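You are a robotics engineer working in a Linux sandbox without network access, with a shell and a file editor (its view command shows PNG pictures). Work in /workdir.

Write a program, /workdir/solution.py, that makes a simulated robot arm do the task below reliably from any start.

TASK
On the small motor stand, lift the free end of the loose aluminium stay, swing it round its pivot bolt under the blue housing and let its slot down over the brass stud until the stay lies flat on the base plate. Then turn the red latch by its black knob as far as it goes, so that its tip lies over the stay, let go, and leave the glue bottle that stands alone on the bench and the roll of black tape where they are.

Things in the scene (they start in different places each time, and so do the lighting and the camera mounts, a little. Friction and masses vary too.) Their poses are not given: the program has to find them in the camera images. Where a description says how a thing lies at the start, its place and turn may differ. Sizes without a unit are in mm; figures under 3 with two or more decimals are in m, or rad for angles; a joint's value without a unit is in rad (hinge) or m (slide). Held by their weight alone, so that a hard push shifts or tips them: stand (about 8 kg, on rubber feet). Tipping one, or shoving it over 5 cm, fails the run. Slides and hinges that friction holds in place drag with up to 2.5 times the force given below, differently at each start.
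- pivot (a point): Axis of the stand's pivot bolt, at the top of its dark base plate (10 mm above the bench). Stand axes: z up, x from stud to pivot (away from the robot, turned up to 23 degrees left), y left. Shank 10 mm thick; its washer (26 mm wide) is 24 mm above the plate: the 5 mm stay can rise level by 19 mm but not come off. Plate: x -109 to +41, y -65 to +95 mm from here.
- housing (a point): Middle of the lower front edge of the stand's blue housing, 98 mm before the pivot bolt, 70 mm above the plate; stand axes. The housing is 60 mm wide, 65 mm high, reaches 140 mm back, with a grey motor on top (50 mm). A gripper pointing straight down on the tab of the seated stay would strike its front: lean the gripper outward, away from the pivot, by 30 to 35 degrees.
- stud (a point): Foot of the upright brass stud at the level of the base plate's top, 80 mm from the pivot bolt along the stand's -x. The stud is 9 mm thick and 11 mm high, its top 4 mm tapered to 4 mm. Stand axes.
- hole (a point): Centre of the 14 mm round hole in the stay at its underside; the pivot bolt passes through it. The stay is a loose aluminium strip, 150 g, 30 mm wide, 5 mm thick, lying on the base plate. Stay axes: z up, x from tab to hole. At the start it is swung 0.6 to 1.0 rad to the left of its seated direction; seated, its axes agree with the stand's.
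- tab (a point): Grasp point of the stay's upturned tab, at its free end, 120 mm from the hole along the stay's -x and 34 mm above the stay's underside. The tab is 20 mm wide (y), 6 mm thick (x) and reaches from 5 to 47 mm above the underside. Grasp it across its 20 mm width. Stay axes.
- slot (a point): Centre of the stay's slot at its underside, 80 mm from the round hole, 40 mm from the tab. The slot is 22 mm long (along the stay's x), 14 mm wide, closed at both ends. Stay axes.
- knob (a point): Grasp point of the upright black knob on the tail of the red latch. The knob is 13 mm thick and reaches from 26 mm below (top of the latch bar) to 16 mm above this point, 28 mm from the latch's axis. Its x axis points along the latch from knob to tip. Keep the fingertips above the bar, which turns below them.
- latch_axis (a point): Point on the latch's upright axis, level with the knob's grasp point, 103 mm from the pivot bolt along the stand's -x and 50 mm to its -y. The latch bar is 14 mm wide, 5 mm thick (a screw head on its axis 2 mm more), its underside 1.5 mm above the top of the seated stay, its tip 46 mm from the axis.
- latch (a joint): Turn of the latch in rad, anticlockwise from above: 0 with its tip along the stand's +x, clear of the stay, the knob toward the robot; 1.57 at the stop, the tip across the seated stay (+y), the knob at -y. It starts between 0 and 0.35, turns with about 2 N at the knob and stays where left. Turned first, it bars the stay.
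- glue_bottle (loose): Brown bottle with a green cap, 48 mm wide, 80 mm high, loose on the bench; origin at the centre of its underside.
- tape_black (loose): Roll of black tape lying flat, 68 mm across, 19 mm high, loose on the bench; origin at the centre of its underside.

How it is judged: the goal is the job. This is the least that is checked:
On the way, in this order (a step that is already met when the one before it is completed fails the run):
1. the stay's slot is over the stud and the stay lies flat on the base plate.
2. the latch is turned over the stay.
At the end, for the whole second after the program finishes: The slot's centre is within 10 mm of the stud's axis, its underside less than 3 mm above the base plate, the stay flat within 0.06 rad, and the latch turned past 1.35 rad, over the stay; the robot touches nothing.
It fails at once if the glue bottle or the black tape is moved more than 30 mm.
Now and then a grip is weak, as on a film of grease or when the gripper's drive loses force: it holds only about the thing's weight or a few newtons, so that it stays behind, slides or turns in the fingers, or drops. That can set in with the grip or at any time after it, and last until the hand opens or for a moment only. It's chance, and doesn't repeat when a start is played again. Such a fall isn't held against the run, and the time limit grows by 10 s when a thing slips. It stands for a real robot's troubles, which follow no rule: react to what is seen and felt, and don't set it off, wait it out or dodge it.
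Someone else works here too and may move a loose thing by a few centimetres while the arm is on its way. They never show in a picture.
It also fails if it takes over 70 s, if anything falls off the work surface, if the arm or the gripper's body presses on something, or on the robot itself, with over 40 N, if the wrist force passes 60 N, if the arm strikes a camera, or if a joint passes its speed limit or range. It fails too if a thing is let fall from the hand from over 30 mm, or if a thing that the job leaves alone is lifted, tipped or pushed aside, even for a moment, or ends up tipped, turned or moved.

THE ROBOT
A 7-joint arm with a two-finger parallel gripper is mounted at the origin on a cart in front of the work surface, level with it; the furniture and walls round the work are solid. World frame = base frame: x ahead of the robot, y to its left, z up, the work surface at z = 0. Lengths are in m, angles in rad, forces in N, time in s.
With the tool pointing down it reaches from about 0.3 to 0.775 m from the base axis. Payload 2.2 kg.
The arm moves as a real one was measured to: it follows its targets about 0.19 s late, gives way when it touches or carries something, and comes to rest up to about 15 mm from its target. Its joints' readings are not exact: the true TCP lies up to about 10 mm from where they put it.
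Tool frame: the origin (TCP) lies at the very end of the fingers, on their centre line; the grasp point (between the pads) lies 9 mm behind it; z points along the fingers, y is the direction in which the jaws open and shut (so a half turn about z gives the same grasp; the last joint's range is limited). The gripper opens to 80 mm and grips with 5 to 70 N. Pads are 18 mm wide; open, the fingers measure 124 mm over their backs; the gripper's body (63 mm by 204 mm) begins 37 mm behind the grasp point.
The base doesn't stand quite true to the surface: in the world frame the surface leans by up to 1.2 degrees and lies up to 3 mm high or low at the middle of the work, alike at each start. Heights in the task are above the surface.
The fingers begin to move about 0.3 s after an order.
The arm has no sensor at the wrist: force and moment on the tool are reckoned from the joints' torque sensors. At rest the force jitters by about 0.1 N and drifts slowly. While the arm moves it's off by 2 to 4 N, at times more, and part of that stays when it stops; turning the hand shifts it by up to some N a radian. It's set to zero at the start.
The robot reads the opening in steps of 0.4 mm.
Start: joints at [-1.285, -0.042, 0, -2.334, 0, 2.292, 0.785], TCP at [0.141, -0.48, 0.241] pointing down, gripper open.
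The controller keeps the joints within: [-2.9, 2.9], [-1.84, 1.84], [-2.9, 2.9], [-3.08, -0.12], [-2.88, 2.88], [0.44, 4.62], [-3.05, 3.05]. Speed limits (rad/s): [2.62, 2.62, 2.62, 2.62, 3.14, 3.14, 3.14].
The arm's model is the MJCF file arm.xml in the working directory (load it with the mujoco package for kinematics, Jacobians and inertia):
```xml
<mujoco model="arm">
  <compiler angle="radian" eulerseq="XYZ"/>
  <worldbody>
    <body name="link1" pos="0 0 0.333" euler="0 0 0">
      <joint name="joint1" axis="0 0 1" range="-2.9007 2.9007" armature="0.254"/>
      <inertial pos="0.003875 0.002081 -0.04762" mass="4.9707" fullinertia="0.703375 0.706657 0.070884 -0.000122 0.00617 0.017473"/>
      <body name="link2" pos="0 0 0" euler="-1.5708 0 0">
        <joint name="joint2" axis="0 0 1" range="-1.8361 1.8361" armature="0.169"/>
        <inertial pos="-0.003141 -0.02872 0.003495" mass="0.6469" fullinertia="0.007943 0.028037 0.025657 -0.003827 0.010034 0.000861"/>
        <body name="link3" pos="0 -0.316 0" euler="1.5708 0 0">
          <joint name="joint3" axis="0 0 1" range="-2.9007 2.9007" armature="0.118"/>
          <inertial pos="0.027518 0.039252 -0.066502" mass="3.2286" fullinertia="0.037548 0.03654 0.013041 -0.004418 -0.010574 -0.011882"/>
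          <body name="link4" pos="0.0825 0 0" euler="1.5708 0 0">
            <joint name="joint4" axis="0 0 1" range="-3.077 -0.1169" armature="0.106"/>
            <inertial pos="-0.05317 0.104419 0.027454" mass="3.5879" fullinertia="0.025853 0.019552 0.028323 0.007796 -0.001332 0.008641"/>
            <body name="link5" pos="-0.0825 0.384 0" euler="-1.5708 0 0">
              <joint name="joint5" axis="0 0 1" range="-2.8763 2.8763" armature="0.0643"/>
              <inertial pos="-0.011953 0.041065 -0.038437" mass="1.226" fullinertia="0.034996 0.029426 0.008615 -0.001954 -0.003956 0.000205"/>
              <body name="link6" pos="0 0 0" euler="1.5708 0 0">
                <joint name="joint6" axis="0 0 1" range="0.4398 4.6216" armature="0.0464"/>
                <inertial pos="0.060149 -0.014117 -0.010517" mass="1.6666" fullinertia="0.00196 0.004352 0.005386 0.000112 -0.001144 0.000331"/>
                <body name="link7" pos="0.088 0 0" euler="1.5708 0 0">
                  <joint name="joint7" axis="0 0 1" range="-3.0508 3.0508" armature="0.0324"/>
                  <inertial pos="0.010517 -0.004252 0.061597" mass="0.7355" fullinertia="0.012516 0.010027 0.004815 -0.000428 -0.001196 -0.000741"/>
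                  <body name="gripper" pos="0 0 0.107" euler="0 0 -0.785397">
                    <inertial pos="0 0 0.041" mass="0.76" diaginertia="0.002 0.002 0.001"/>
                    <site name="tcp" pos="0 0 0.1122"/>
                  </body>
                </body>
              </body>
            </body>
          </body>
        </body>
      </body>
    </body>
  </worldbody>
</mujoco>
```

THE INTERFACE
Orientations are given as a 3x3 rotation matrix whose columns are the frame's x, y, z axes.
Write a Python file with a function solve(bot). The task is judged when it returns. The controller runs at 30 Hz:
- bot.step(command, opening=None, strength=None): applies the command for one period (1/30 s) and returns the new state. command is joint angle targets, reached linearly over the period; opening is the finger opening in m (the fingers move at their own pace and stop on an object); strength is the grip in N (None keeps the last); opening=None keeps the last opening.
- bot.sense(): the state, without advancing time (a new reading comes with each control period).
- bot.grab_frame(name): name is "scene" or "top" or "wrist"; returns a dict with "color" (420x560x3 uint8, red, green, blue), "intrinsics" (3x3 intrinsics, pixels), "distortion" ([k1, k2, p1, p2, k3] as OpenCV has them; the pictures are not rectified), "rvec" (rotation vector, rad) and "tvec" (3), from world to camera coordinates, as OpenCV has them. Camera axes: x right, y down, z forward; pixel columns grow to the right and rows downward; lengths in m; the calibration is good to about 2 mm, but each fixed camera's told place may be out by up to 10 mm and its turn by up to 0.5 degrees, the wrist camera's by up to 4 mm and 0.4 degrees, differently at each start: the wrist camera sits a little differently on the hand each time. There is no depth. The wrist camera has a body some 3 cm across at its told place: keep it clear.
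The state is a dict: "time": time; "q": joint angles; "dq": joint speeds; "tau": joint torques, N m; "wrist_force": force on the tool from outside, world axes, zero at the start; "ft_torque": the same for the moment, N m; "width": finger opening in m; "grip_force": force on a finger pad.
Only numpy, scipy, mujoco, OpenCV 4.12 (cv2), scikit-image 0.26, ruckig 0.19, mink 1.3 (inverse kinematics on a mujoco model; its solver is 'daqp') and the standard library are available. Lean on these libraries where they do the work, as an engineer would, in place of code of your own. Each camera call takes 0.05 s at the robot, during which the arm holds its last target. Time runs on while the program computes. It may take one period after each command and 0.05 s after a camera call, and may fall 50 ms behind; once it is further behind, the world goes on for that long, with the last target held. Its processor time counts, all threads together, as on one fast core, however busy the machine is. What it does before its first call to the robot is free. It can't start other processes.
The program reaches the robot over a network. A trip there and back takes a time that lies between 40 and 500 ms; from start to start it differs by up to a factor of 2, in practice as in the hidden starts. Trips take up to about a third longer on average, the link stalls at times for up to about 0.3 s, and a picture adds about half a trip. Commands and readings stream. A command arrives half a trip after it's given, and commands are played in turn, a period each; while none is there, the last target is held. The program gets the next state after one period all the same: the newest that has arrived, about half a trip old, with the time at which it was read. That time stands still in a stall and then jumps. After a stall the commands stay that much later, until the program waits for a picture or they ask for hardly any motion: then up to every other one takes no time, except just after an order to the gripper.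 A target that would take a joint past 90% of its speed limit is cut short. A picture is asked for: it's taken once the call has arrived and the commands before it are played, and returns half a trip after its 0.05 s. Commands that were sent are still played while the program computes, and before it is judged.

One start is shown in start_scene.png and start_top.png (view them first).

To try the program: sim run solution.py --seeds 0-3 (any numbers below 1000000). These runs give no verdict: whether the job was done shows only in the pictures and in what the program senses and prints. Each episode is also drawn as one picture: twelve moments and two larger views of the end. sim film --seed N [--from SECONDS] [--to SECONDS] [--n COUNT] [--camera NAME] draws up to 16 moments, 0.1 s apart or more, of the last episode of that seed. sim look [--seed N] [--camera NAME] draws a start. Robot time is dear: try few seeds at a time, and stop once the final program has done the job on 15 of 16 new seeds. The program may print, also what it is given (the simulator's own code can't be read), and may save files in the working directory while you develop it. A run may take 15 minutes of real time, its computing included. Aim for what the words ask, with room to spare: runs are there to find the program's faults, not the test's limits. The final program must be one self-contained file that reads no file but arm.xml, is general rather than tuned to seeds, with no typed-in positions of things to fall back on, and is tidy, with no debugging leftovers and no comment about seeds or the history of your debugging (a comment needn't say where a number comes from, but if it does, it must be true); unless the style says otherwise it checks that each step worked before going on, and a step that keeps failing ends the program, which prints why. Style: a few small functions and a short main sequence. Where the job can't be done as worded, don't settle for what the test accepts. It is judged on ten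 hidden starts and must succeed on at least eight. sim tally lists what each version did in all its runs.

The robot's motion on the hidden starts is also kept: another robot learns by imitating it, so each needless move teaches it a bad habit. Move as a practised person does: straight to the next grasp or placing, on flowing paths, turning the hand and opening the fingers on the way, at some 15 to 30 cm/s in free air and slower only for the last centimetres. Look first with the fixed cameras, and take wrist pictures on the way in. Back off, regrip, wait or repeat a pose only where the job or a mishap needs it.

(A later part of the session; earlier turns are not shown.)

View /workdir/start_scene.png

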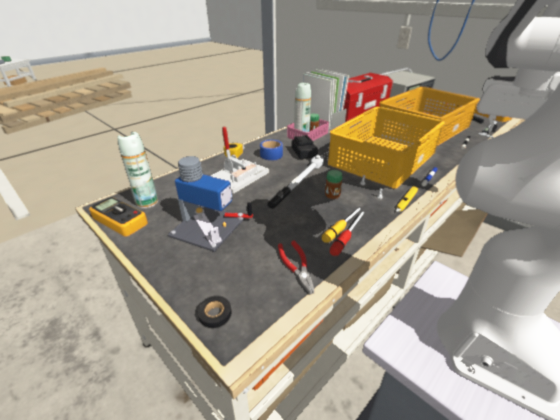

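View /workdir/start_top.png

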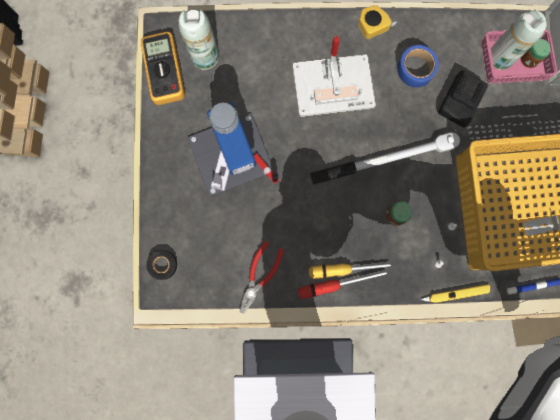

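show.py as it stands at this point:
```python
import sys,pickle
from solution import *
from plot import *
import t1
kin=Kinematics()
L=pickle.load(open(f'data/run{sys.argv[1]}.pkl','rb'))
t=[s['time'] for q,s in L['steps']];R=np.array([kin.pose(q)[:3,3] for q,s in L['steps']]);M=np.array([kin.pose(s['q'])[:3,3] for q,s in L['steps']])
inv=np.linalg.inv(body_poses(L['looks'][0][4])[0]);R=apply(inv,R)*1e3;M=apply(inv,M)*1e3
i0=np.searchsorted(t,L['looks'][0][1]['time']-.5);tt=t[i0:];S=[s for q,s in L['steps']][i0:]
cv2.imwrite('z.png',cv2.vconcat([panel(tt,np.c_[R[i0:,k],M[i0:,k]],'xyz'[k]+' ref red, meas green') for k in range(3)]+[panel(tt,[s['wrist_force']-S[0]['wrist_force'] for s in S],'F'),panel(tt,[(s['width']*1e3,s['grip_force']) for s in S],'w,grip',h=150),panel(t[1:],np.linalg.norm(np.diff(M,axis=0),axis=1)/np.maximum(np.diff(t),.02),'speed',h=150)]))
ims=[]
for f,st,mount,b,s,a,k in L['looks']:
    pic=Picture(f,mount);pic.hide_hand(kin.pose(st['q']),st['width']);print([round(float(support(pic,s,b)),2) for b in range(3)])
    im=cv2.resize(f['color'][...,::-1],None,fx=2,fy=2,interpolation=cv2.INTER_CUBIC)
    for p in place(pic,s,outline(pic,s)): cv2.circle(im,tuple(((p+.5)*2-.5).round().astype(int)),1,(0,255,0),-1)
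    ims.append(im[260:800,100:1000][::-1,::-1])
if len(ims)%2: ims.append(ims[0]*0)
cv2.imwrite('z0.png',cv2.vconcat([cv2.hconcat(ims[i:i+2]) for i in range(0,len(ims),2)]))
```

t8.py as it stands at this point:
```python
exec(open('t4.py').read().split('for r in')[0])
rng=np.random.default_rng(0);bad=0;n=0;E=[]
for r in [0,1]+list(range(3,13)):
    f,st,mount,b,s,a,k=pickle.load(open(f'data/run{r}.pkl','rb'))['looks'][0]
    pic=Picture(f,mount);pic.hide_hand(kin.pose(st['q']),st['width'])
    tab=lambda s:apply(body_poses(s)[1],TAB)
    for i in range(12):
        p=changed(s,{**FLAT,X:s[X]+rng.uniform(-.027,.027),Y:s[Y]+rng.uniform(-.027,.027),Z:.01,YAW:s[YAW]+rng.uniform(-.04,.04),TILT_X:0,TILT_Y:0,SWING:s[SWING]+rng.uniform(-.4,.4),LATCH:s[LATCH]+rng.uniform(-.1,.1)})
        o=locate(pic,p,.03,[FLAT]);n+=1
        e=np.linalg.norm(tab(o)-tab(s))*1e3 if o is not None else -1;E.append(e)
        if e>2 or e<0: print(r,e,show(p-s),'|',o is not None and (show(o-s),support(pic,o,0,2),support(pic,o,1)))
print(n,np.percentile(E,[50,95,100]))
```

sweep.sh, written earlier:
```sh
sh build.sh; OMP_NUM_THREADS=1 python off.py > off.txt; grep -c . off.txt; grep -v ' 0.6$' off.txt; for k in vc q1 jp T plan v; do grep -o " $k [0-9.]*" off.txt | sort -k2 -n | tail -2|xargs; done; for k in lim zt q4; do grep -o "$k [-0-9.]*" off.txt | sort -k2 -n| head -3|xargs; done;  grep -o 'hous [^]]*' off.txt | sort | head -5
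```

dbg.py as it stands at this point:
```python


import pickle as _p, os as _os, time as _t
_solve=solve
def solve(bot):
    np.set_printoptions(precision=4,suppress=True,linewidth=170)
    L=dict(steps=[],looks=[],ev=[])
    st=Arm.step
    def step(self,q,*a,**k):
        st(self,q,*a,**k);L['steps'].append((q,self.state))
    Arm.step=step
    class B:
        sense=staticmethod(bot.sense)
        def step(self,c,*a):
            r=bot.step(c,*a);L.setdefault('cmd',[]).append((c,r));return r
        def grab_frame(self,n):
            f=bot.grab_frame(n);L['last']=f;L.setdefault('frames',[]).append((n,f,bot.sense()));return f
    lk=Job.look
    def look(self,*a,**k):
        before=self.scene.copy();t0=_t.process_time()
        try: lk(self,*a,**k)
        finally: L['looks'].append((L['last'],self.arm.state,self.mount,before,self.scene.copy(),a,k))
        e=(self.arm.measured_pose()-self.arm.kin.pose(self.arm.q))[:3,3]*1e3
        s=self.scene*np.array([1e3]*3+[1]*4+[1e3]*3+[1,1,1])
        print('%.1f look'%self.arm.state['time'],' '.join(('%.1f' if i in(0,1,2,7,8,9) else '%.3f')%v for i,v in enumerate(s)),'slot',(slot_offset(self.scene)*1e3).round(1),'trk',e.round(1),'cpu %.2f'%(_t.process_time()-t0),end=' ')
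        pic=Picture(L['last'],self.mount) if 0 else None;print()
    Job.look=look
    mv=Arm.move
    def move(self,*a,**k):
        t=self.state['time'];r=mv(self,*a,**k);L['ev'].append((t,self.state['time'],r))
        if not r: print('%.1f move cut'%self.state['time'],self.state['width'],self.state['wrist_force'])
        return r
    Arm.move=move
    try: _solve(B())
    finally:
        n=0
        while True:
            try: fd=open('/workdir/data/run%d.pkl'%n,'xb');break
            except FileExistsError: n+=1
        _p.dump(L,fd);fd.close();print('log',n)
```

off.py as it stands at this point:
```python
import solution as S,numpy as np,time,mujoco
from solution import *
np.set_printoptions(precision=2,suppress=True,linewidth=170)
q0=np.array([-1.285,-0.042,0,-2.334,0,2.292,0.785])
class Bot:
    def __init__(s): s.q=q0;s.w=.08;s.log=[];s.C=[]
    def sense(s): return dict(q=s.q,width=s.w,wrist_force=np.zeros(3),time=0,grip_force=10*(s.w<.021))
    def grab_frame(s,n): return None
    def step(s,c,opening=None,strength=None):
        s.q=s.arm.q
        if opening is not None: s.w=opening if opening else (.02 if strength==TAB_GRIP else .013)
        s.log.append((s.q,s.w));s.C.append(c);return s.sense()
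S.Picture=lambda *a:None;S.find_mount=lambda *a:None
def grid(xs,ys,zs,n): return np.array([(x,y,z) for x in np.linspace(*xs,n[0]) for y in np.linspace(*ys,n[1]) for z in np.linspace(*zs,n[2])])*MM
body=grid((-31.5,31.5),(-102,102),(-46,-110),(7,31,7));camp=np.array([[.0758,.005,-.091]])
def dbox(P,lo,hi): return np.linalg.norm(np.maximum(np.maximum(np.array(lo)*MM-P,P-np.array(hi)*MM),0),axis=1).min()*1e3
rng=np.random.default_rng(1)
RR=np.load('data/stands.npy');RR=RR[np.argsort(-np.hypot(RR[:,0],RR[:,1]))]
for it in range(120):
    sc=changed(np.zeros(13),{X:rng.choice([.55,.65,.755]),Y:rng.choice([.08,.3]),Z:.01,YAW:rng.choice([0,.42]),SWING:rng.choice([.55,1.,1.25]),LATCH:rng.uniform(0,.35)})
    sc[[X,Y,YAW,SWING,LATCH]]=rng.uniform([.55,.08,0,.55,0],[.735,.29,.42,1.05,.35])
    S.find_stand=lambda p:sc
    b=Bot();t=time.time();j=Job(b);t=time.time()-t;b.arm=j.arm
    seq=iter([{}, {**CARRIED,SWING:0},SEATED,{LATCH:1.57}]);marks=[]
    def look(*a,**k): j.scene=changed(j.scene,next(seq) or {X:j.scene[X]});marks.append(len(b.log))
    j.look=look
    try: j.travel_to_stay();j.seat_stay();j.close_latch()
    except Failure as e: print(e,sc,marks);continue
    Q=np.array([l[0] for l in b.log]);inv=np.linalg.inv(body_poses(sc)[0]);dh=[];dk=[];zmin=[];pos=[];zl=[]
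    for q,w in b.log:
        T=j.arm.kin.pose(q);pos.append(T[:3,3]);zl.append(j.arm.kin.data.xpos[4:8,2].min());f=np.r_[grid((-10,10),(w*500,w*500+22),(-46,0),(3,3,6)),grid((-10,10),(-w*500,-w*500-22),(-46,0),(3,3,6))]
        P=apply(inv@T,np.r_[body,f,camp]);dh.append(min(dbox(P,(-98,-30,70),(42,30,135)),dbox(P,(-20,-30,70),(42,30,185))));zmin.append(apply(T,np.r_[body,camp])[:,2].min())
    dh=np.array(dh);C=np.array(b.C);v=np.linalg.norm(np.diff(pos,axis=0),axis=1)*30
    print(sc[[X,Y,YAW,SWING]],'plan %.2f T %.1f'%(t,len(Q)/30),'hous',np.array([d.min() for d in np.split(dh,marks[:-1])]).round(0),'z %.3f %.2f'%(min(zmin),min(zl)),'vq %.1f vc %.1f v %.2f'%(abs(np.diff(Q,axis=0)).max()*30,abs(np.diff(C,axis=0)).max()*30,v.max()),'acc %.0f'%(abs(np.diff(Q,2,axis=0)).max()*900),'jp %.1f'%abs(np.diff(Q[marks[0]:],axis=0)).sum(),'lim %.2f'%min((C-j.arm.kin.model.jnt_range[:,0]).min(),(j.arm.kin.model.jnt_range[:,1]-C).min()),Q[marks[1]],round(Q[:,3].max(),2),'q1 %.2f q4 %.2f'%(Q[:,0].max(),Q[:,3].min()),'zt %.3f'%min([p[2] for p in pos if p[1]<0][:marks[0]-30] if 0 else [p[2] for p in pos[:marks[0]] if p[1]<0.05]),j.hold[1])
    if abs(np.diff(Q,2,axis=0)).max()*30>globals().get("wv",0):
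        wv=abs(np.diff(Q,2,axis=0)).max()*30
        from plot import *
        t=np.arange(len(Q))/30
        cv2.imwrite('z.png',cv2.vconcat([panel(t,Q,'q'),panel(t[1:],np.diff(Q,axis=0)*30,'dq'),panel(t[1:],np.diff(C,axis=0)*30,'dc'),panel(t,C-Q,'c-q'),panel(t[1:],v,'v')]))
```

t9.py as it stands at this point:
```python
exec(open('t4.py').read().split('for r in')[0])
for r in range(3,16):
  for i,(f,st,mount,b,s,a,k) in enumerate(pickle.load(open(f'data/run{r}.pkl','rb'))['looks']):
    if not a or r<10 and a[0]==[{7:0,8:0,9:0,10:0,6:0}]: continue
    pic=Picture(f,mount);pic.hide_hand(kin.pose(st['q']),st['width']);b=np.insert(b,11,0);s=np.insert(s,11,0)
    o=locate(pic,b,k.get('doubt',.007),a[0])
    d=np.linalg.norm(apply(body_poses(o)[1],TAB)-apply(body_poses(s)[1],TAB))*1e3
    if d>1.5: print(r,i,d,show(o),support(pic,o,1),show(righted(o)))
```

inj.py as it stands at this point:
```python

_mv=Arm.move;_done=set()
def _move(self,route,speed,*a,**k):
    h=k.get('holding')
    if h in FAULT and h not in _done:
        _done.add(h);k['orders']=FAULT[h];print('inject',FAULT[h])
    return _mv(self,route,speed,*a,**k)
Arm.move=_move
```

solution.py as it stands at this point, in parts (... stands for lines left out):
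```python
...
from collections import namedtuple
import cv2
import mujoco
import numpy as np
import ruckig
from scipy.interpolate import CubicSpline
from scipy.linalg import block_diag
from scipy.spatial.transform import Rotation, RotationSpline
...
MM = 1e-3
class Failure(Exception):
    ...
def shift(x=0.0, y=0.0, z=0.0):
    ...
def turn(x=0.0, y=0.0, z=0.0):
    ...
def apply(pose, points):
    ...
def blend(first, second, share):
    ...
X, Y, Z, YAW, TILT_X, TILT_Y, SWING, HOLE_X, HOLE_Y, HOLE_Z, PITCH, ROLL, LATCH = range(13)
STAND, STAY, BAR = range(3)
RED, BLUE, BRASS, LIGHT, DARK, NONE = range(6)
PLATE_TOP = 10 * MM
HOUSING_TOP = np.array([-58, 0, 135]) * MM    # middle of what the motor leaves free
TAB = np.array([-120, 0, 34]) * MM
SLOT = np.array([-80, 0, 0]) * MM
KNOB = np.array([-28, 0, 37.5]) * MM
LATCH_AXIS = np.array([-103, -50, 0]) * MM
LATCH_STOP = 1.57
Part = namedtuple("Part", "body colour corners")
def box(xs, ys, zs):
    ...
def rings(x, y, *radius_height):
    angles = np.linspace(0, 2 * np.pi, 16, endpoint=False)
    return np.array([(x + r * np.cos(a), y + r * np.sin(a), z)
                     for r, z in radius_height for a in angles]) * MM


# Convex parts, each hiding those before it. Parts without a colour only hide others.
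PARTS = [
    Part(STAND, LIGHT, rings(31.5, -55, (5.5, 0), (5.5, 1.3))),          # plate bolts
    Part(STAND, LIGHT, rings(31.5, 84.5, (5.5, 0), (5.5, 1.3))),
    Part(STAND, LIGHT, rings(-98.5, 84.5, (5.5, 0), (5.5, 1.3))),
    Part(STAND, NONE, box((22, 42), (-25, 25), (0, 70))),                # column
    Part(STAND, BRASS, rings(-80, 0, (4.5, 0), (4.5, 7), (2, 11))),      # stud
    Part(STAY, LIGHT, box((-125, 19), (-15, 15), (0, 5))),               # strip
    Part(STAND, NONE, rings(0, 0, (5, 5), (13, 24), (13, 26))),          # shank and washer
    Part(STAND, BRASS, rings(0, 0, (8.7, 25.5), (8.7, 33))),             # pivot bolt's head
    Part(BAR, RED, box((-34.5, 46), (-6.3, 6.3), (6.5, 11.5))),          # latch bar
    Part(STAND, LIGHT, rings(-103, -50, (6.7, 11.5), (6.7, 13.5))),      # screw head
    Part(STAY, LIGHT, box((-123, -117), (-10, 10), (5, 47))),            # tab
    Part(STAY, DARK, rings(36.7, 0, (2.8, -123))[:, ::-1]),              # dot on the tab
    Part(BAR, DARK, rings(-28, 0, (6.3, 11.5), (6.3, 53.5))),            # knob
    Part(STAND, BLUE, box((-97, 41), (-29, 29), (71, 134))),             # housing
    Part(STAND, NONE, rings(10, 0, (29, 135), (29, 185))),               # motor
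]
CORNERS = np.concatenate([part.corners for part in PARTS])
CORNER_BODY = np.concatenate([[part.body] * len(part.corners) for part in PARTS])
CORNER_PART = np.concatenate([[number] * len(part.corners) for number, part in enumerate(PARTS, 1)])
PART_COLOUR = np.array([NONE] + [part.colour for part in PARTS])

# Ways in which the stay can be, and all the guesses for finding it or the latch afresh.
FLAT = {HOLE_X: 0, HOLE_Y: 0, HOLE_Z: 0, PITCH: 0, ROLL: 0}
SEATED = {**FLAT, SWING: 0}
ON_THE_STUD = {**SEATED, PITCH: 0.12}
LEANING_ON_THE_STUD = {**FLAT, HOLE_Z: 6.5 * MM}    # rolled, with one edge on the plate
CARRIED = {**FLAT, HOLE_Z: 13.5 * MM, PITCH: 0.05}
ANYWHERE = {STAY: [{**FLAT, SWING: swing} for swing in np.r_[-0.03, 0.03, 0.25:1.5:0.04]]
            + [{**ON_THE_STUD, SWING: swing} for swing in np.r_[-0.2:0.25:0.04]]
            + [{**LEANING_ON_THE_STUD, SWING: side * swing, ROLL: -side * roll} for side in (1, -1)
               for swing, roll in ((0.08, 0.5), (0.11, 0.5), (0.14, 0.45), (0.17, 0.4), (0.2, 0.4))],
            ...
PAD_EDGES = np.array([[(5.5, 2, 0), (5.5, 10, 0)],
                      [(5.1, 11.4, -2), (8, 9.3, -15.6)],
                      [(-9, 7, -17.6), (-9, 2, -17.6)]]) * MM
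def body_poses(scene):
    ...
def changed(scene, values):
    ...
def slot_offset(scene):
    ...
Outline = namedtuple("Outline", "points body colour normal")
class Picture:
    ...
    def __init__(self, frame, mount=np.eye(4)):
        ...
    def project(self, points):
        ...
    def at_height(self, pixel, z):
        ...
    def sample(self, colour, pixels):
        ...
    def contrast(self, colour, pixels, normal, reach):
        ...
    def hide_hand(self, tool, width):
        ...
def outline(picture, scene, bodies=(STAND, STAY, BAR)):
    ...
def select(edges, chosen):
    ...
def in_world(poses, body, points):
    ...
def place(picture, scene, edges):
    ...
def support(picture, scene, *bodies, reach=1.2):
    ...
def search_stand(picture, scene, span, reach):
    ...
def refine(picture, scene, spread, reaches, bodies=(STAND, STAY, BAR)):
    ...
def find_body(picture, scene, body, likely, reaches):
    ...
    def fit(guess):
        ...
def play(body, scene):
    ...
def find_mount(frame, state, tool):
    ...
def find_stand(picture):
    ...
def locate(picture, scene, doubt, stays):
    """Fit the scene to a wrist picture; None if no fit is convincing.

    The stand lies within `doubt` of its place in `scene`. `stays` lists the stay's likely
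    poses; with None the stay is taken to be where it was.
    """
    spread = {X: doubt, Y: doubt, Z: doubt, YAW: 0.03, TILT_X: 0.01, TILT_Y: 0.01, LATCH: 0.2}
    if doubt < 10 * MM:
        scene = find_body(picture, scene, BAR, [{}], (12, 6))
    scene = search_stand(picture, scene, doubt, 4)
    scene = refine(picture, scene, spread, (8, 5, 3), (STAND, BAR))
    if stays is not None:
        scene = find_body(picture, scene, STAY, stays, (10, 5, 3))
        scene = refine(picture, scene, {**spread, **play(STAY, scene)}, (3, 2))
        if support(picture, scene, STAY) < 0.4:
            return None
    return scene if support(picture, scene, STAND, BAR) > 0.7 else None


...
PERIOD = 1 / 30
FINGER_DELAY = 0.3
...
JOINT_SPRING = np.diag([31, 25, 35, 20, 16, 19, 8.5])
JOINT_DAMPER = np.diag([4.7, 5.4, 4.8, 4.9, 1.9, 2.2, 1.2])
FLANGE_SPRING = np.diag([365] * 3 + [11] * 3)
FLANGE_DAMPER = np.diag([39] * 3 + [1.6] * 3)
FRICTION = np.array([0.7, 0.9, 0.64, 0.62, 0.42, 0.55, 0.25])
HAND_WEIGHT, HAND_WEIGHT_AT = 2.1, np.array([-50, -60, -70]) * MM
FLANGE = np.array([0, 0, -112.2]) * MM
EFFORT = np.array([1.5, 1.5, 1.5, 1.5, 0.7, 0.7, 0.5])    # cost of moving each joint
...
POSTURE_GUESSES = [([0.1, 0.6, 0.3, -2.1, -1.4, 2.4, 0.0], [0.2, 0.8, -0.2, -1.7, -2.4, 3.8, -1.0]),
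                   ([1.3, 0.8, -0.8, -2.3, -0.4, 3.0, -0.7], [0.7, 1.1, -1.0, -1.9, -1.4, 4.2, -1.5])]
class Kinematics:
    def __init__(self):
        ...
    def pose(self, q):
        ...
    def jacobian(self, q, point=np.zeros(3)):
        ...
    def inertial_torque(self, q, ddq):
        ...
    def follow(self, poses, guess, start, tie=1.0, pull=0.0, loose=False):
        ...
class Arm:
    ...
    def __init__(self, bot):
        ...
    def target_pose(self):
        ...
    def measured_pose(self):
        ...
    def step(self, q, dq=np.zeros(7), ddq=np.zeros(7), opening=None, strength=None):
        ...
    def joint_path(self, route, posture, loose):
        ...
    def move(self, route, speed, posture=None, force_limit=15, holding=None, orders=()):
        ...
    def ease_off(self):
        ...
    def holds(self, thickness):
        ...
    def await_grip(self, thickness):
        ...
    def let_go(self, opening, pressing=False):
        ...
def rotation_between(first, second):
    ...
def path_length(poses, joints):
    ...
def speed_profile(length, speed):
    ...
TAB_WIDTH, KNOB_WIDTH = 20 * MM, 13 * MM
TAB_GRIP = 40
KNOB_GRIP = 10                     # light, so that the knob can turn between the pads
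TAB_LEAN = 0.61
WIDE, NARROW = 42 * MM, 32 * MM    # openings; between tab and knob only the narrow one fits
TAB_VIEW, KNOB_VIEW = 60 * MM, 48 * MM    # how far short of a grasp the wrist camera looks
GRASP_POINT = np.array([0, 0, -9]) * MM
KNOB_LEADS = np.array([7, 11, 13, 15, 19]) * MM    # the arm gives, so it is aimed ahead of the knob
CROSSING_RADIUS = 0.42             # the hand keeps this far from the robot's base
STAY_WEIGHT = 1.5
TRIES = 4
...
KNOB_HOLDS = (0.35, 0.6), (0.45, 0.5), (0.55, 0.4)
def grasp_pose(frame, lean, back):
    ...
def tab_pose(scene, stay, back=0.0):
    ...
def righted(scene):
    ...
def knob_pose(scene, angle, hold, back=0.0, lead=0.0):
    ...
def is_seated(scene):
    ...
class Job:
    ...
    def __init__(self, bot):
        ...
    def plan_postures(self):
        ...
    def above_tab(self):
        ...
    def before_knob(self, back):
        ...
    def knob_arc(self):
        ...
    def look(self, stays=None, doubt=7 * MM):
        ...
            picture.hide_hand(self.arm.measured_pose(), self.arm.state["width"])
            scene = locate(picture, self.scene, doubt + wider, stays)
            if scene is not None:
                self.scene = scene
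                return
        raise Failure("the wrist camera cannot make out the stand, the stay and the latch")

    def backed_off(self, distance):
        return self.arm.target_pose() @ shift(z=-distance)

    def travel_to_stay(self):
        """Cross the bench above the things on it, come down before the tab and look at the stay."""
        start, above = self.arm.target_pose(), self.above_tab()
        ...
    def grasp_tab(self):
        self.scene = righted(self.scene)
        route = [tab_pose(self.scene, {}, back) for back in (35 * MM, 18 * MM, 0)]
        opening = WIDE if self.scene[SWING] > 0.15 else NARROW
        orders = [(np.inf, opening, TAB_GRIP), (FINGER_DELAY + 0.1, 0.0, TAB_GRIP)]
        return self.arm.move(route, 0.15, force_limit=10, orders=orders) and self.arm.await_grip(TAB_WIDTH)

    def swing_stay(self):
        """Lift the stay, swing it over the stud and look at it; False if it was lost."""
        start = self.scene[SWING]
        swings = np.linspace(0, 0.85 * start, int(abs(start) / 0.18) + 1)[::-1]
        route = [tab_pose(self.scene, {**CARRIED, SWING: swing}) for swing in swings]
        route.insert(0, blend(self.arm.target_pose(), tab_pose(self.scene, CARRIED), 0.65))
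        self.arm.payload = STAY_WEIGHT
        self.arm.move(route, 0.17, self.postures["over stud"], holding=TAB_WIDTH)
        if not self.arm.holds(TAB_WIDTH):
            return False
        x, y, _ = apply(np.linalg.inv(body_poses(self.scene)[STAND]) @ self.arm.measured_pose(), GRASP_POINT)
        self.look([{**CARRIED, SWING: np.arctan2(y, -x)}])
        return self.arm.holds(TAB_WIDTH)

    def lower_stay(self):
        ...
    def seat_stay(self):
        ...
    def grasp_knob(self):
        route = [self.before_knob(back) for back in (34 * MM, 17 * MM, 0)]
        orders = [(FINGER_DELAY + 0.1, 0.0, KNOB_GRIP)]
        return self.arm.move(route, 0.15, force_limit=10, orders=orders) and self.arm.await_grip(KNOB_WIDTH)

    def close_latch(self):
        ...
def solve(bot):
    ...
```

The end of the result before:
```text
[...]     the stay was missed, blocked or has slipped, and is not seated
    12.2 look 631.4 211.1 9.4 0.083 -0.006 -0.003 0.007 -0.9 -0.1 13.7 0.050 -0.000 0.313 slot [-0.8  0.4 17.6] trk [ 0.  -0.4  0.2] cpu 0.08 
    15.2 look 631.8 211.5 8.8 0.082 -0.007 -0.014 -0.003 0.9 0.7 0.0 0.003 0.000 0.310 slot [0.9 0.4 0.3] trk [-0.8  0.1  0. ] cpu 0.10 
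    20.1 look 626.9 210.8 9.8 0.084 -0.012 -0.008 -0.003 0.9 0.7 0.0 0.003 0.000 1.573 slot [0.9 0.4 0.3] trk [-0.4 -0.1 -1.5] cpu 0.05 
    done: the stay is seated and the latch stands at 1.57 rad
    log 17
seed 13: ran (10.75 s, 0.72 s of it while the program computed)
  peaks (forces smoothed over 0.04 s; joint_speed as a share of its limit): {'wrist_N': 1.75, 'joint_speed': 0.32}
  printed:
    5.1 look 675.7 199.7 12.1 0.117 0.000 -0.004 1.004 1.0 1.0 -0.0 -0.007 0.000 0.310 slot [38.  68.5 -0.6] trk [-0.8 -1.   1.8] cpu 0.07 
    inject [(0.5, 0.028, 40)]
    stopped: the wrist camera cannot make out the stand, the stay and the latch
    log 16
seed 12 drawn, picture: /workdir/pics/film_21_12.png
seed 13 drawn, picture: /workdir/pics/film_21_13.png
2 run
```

```bash
cd /workdir; python show.py 16; python -c "
import pickle;L=pickle.load(open('data/run16.pkl','rb'));print([(n,round(s['time'],2),s['width']) for n,f,s in L['frames']])"
```

View /workdir/z0.png

```text
[0.95, 0.93, 1.0]
[0.13, 0.11, 0.2]
[('top', 0.14, 0.08034), ('wrist', 0.46, 0.08034), ('wrist', 5.08, 0.04212), ('wrist', 8.52, 0.02808), ('wrist', 8.89, 0.02808), ('wrist', 9.23, 0.02808)]
```

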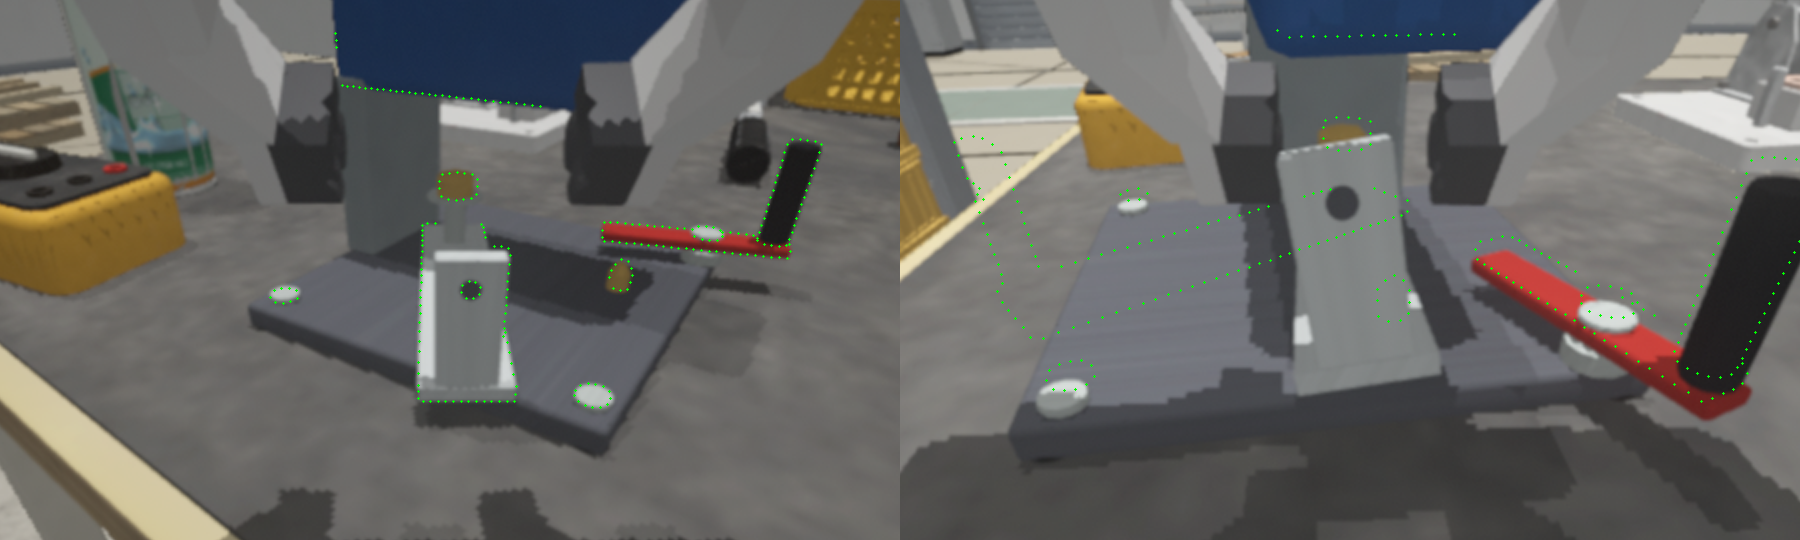

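```bash
cd /workdir; python - <<'E'
s=open('p4_job.py').read()
a=s.index('    def look(');b=s.index('    def backed_off')
s=s[:a]+'''    def glance(self, stays, doubt=7 * MM):
        """Update the scene from a wrist picture, given the stay's likely poses; False if unclear."""
        picture = Picture(self.bot.grab_frame("wrist"), self.mount)
        self.arm.state = self.bot.sense()
        picture.hide_hand(self.arm.measured_pose(), self.arm.state["width"])
        scene = locate(picture, self.scene, doubt, stays)
        if scene is not None:
            self.scene = scene
        return scene is not None

    def look(self, stays=None, doubt=7 * MM):
        """Glance with an empty hand, drawing back and searching wider while the picture is unclear."""
        for attempt in range(TRIES):
            if attempt:
                self.arm.move([self.backed_off(15 * MM)], 0.1)
            if self.glance(stays, doubt + attempt * 10 * MM):
                return
        raise Failure("the wrist camera cannot make out the stand, the stay and the latch")

'''+s[b:]
s=s.replace('''        self.look([{**CARRIED, SWING: np.arctan2(y, -x)}])
''','''        self.scene = changed(self.scene, {**CARRIED, SWING: np.arctan2(y, -x)})
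        self.glance([{}])    # if unclear, the stay is taken to be where the hand holds it
''')
open('p4_job.py','w').write(s)
s=open('p2_vis.py').read()
s=s.replace('''    if doubt < 10 * MM:
        scene = find_body(picture, scene, BAR, [{}], (12, 6))
    scene = search_stand(picture, scene, doubt, 4)
''','''    if doubt < 10 * MM:
        scene = find_body(picture, scene, BAR, [{}], (12, 6))
    scene = search_stand(picture, scene, doubt, 4)
    scene = find_body(picture, scene, BAR, [{}], (8, 5))
''').replace("((0.08, 0.5), (0.11, 0.5), (0.14, 0.45), (0.17, 0.4), (0.2, 0.4))","((0.08, 0.25), (0.09, 0.5), (0.13, 0.5), (0.17, 0.4), (0.2, 0.4))")
open('p2_vis.py','w').write(s)
s=open('dbg.py').read()
s=s.replace("lk=Job.look","lk=Job.glance").replace("Job.look=look","Job.glance=look").replace("try: lk(","try: ok=lk(").replace("        pic=Picture(L['last'],self.mount) if 0 else None;print()","        print(ok);return ok")
open('dbg.py','w').write(s)
s=open('off.py').read().replace("j.look=look","j.look=j.glance=look");open('off.py','w').write(s)
E
sh sweep.sh; python t9.py; sed -i "s/    pic=Picture(f,mount);pic.hide/    s=np.insert(s,11,0);pic=Picture(f,mount);pic.hide/; s/\[0,1\]+list/list/" t8.py; python t8.py
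(cat solution.py; echo "FAULT={TAB_WIDTH:[(.5,.028,40)]}"; sed "s/_done.add(h);/_done.add(h);route=route[:-2]+[blend(route[-2],route[-1],.3)];/" inj.py; cat dbg.py) > fa.py; sim run fa.py --seeds 12-13
```

```text
120
vc 2.2 vc 2.5
q1 1.70 q1 2.50
jp 13.8 jp 13.9
T 14.1 T 14.3
plan 0.26 plan 0.28
v 0.31 v 0.31
lim 0.12 lim 0.23 lim 0.23
zt 0.186 zt 0.186 zt 0.186
q4 -2.93 q4 -2.75 q4 -2.75
hous [43. 10. 14. 14.
hous [43. 10. 14. 14.
hous [44. 10. 14. 12.
hous [44. 10. 14. 12.
hous [44. 10. 14. 14.
15 1 20.083233678227163 631.8 211.2 10.3 0.078 -0.008 -0.004 0.107 0.5 -1.2 7.0 -0.003 -0.529 0.323 0.9556864 631.8 211.2 10.3 0.078 -0.008 -0.004 0.240 0.0 0.0 2.1 0.000 0.000 0.323
120 [0.104 0.296 0.446]
seed 12: ran (17.05 s, 0.75 s of it while the program computed)
  peaks (forces smoothed over 0.04 s; joint_speed as a share of its limit): {'wrist_N': 13.98, 'joint_speed': 0.48}
  printed:
    5.0 look 634.5 210.4 12.8 0.083 -0.004 -0.004 0.964 0.5 0.7 0.0 -0.007 0.000 0.318 slot [34.9 66.4 -0.6] trk [-0.8 -1.   1.8] cpu 0.11 True
    inject [(0.5, 0.028, 40)]
    8.2 move cut 0.02496 [ 0.57    2.7964 -0.6762]
    9.3 look 631.6 211.3 10.3 0.078 -0.008 -0.004 0.058 0.3 -1.9 0.0 0.001 -0.000 0.322 slot [0.4 2.8 0.1] trk [-0.5 -0.7 -0.8] cpu 0.33 True
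    15.5 look 626.3 210.8 10.4 0.087 -0.011 -0.001 0.058 0.3 -1.9 0.0 0.001 -0.000 1.563 slot [0.4 2.8 0.1] trk [-0.3 -0.2 -1.5] cpu 0.18 True
    done: the stay is seated and the latch stands at 1.56 rad
    log 18
seed 13: ran (18.67 s, 0.5 s of it while the program computed)
  peaks (forces smoothed over 0.04 s; joint_speed as a share of its limit): {'wrist_N': 14.62, 'joint_speed': 0.53}
  printed:
    5.1 look 675.7 199.6 12.1 0.117 0.000 -0.004 1.004 1.0 1.1 -0.0 -0.006 0.000 0.314 slot [38.1 68.6 -0.5] trk [-0.8 -1.   1.8] cpu 0.09 True
    inject [(0.5, 0.028, 40)]
    8.5 look 671.6 201.2 9.2 0.122 -0.003 -0.003 0.082 0.3 0.4 6.9 0.051 -0.170 0.322 slot [ 0.6  6.9 11. ] trk [1.  1.  2.4] cpu 0.38 True
    9.8 look 671.2 201.5 9.6 0.114 -0.007 -0.001 -0.008 0.7 0.0 0.0 0.001 -0.000 0.332 slot [ 0.7 -0.6  0.1] trk [-0.7 -0.1 -0.9] cpu 0.29 True
    17.3 look 665.9 198.6 10.4 0.115 -0.012 0.002 -0.008 0.7 0.0 0.0 0.001 -0.000 1.573 slot [ 0.7 -0.6  0.1] trk [-0.3 -0.1 -1.6] cpu 0.11 True
    done: the stay is seated and the latch stands at 1.57 rad
    log 19
seed 12 drawn, picture: /workdir/pics/film_23_12.png
seed 13 drawn, picture: /workdir/pics/film_23_13.png
2 run
```

```bash
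cd /workdir; python - <<'E'
s=open('p4_job.py').read()
s=s.replace('''        return self.arm.move(route, 0.15, force_limit=10, orders=orders) and self.arm.await_grip(KNOB_WIDTH)''','''        arrived = self.arm.move(route, 0.15, self.postures["knob"], force_limit=10, orders=orders)
        return arrived and self.arm.await_grip(KNOB_WIDTH)''').replace('''        return self.arm.move(route, 0.15, force_limit=10, orders=orders) and self.arm.await_grip(TAB_WIDTH)''','''        arrived = self.arm.move(route, 0.15, force_limit=10, orders=orders)
        return arrived and self.arm.await_grip(TAB_WIDTH)''')
open('p4_job.py','w').write(s)
E
sh sweep.sh; python show.py 19; (cat solution.py; echo "FAULT={TAB_WIDTH:[(.42,.04,40)]}"; sed "s/_done.add(h);/_done.add(h);route=route[:-2]+[blend(route[-2],route[-1],.1)];/" inj.py; cat dbg.py) > fa.py; sim run fa.py --seeds 13-14
```

View /workdir/z.png

```text
120
vc 2.2 vc 2.5
q1 1.70 q1 2.50
jp 13.8 jp 13.9
T 14.0 T 14.3
plan 0.25 plan 0.26
v 0.31 v 0.31
lim 0.12 lim 0.23 lim 0.23
zt 0.186 zt 0.186 zt 0.186
q4 -2.93 q4 -2.75 q4 -2.75
hous [43. 10. 14. 14.
hous [43. 10. 14. 14.
hous [44. 10. 14. 12.
hous [44. 10. 14. 12.
hous [44. 10. 14. 14.
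[0.95, 0.92, 1.0]
[0.92, 0.9, 0.97]
[0.99, 0.95, 0.92]
[0.95, 0.37, 0.91]
seed 13: ran (22.33 s, 0.93 s of it while the program computed)
  peaks (forces smoothed over 0.04 s; joint_speed as a share of its limit): {'wrist_N': 13.5, 'joint_speed': 0.38}
  printed:
    5.1 look 675.7 199.6 12.1 0.117 0.001 -0.004 1.004 1.0 1.1 -0.0 -0.007 0.000 0.311 slot [38.1 68.6 -0.5] trk [-0.8 -1.   1.8] cpu 0.08 True
    inject [(0.42, 0.04, 40)]
    8.6 look 675.7 199.6 12.1 0.117 0.001 -0.004 0.202 0.0 0.0 13.5 0.050 0.000 0.311 slot [ 1.7 16.  17.5] trk [0.7 1.  3.6] cpu 0.35 False
    9.9 look 671.5 201.5 9.7 0.114 -0.007 -0.003 0.181 0.4 -1.5 7.0 -0.016 -0.429 0.330 slot [ 1.7 12.9  5.8] trk [-0.5 -0.8 -0.9] cpu 0.30 True
    the stay was missed, blocked or has slipped, and is not seated
    13.0 look 670.9 201.2 9.1 0.119 -0.005 -0.001 -0.037 -0.3 0.8 13.8 0.042 -0.000 0.319 slot [-0.2 -2.2 17.2] trk [-0.3 -0.7  1.6] cpu 0.26 True
    16.0 look 670.3 200.6 9.0 0.117 -0.008 -0.007 0.021 0.5 -1.3 -0.0 0.001 -0.000 0.320 slot [0.5 0.4 0.1] trk [-0.8  0.2  0.3] cpu 0.11 True
    20.9 look 665.9 199.3 9.7 0.120 -0.014 -0.001 0.021 0.5 -1.3 -0.0 0.001 -0.000 1.573 slot [0.5 0.4 0.1] trk [-0.4  0.2 -1.6] cpu 0.06 True
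    done: the stay is seated and the latch stands at 1.57 rad
    log 21
seed 14: ran (16.48 s, 0.81 s of it while the program computed)
  peaks (forces smoothed over 0.04 s; joint_speed as a share of its limit): {'wrist_N': 17.32, 'joint_speed': 0.43}
  printed:
    4.7 look 712.9 138.4 11.7 0.356 -0.006 -0.001 0.722 0.6 1.0 -0.0 -0.003 -0.000 0.191 slot [20.5 53.8 -0.3] trk [-0.6 -0.7  1.3] cpu 0.08 True
    inject [(0.42, 0.04, 40)]
    8.2 look 712.9 138.4 11.7 0.356 -0.006 -0.001 0.153 0.0 0.0 13.5 0.050 0.000 0.191 slot [ 1.  12.2 17.5] trk [0.8 0.5 2.9] cpu 0.33 False
    9.5 look 708.9 141.0 11.5 0.348 -0.009 0.004 0.027 0.1 -0.7 0.0 -0.002 -0.000 0.163 slot [ 0.1  1.4 -0.2] trk [-0.6 -0.7 -0.6] cpu 0.34 True
    15.0 look 705.3 137.6 8.5 0.354 -0.020 0.002 0.027 0.1 -0.7 0.0 -0.002 -0.000 1.567 slot [ 0.1  1.4 -0.2] trk [-0.5  1.1 -1.6] cpu 0.11 True
    done: the stay is seated and the latch stands at 1.57 rad
    log 20
seed 13 drawn, picture: /workdir/pics/film_25_13.png
seed 14 drawn, picture: /workdir/pics/film_25_14.png
2 run
```

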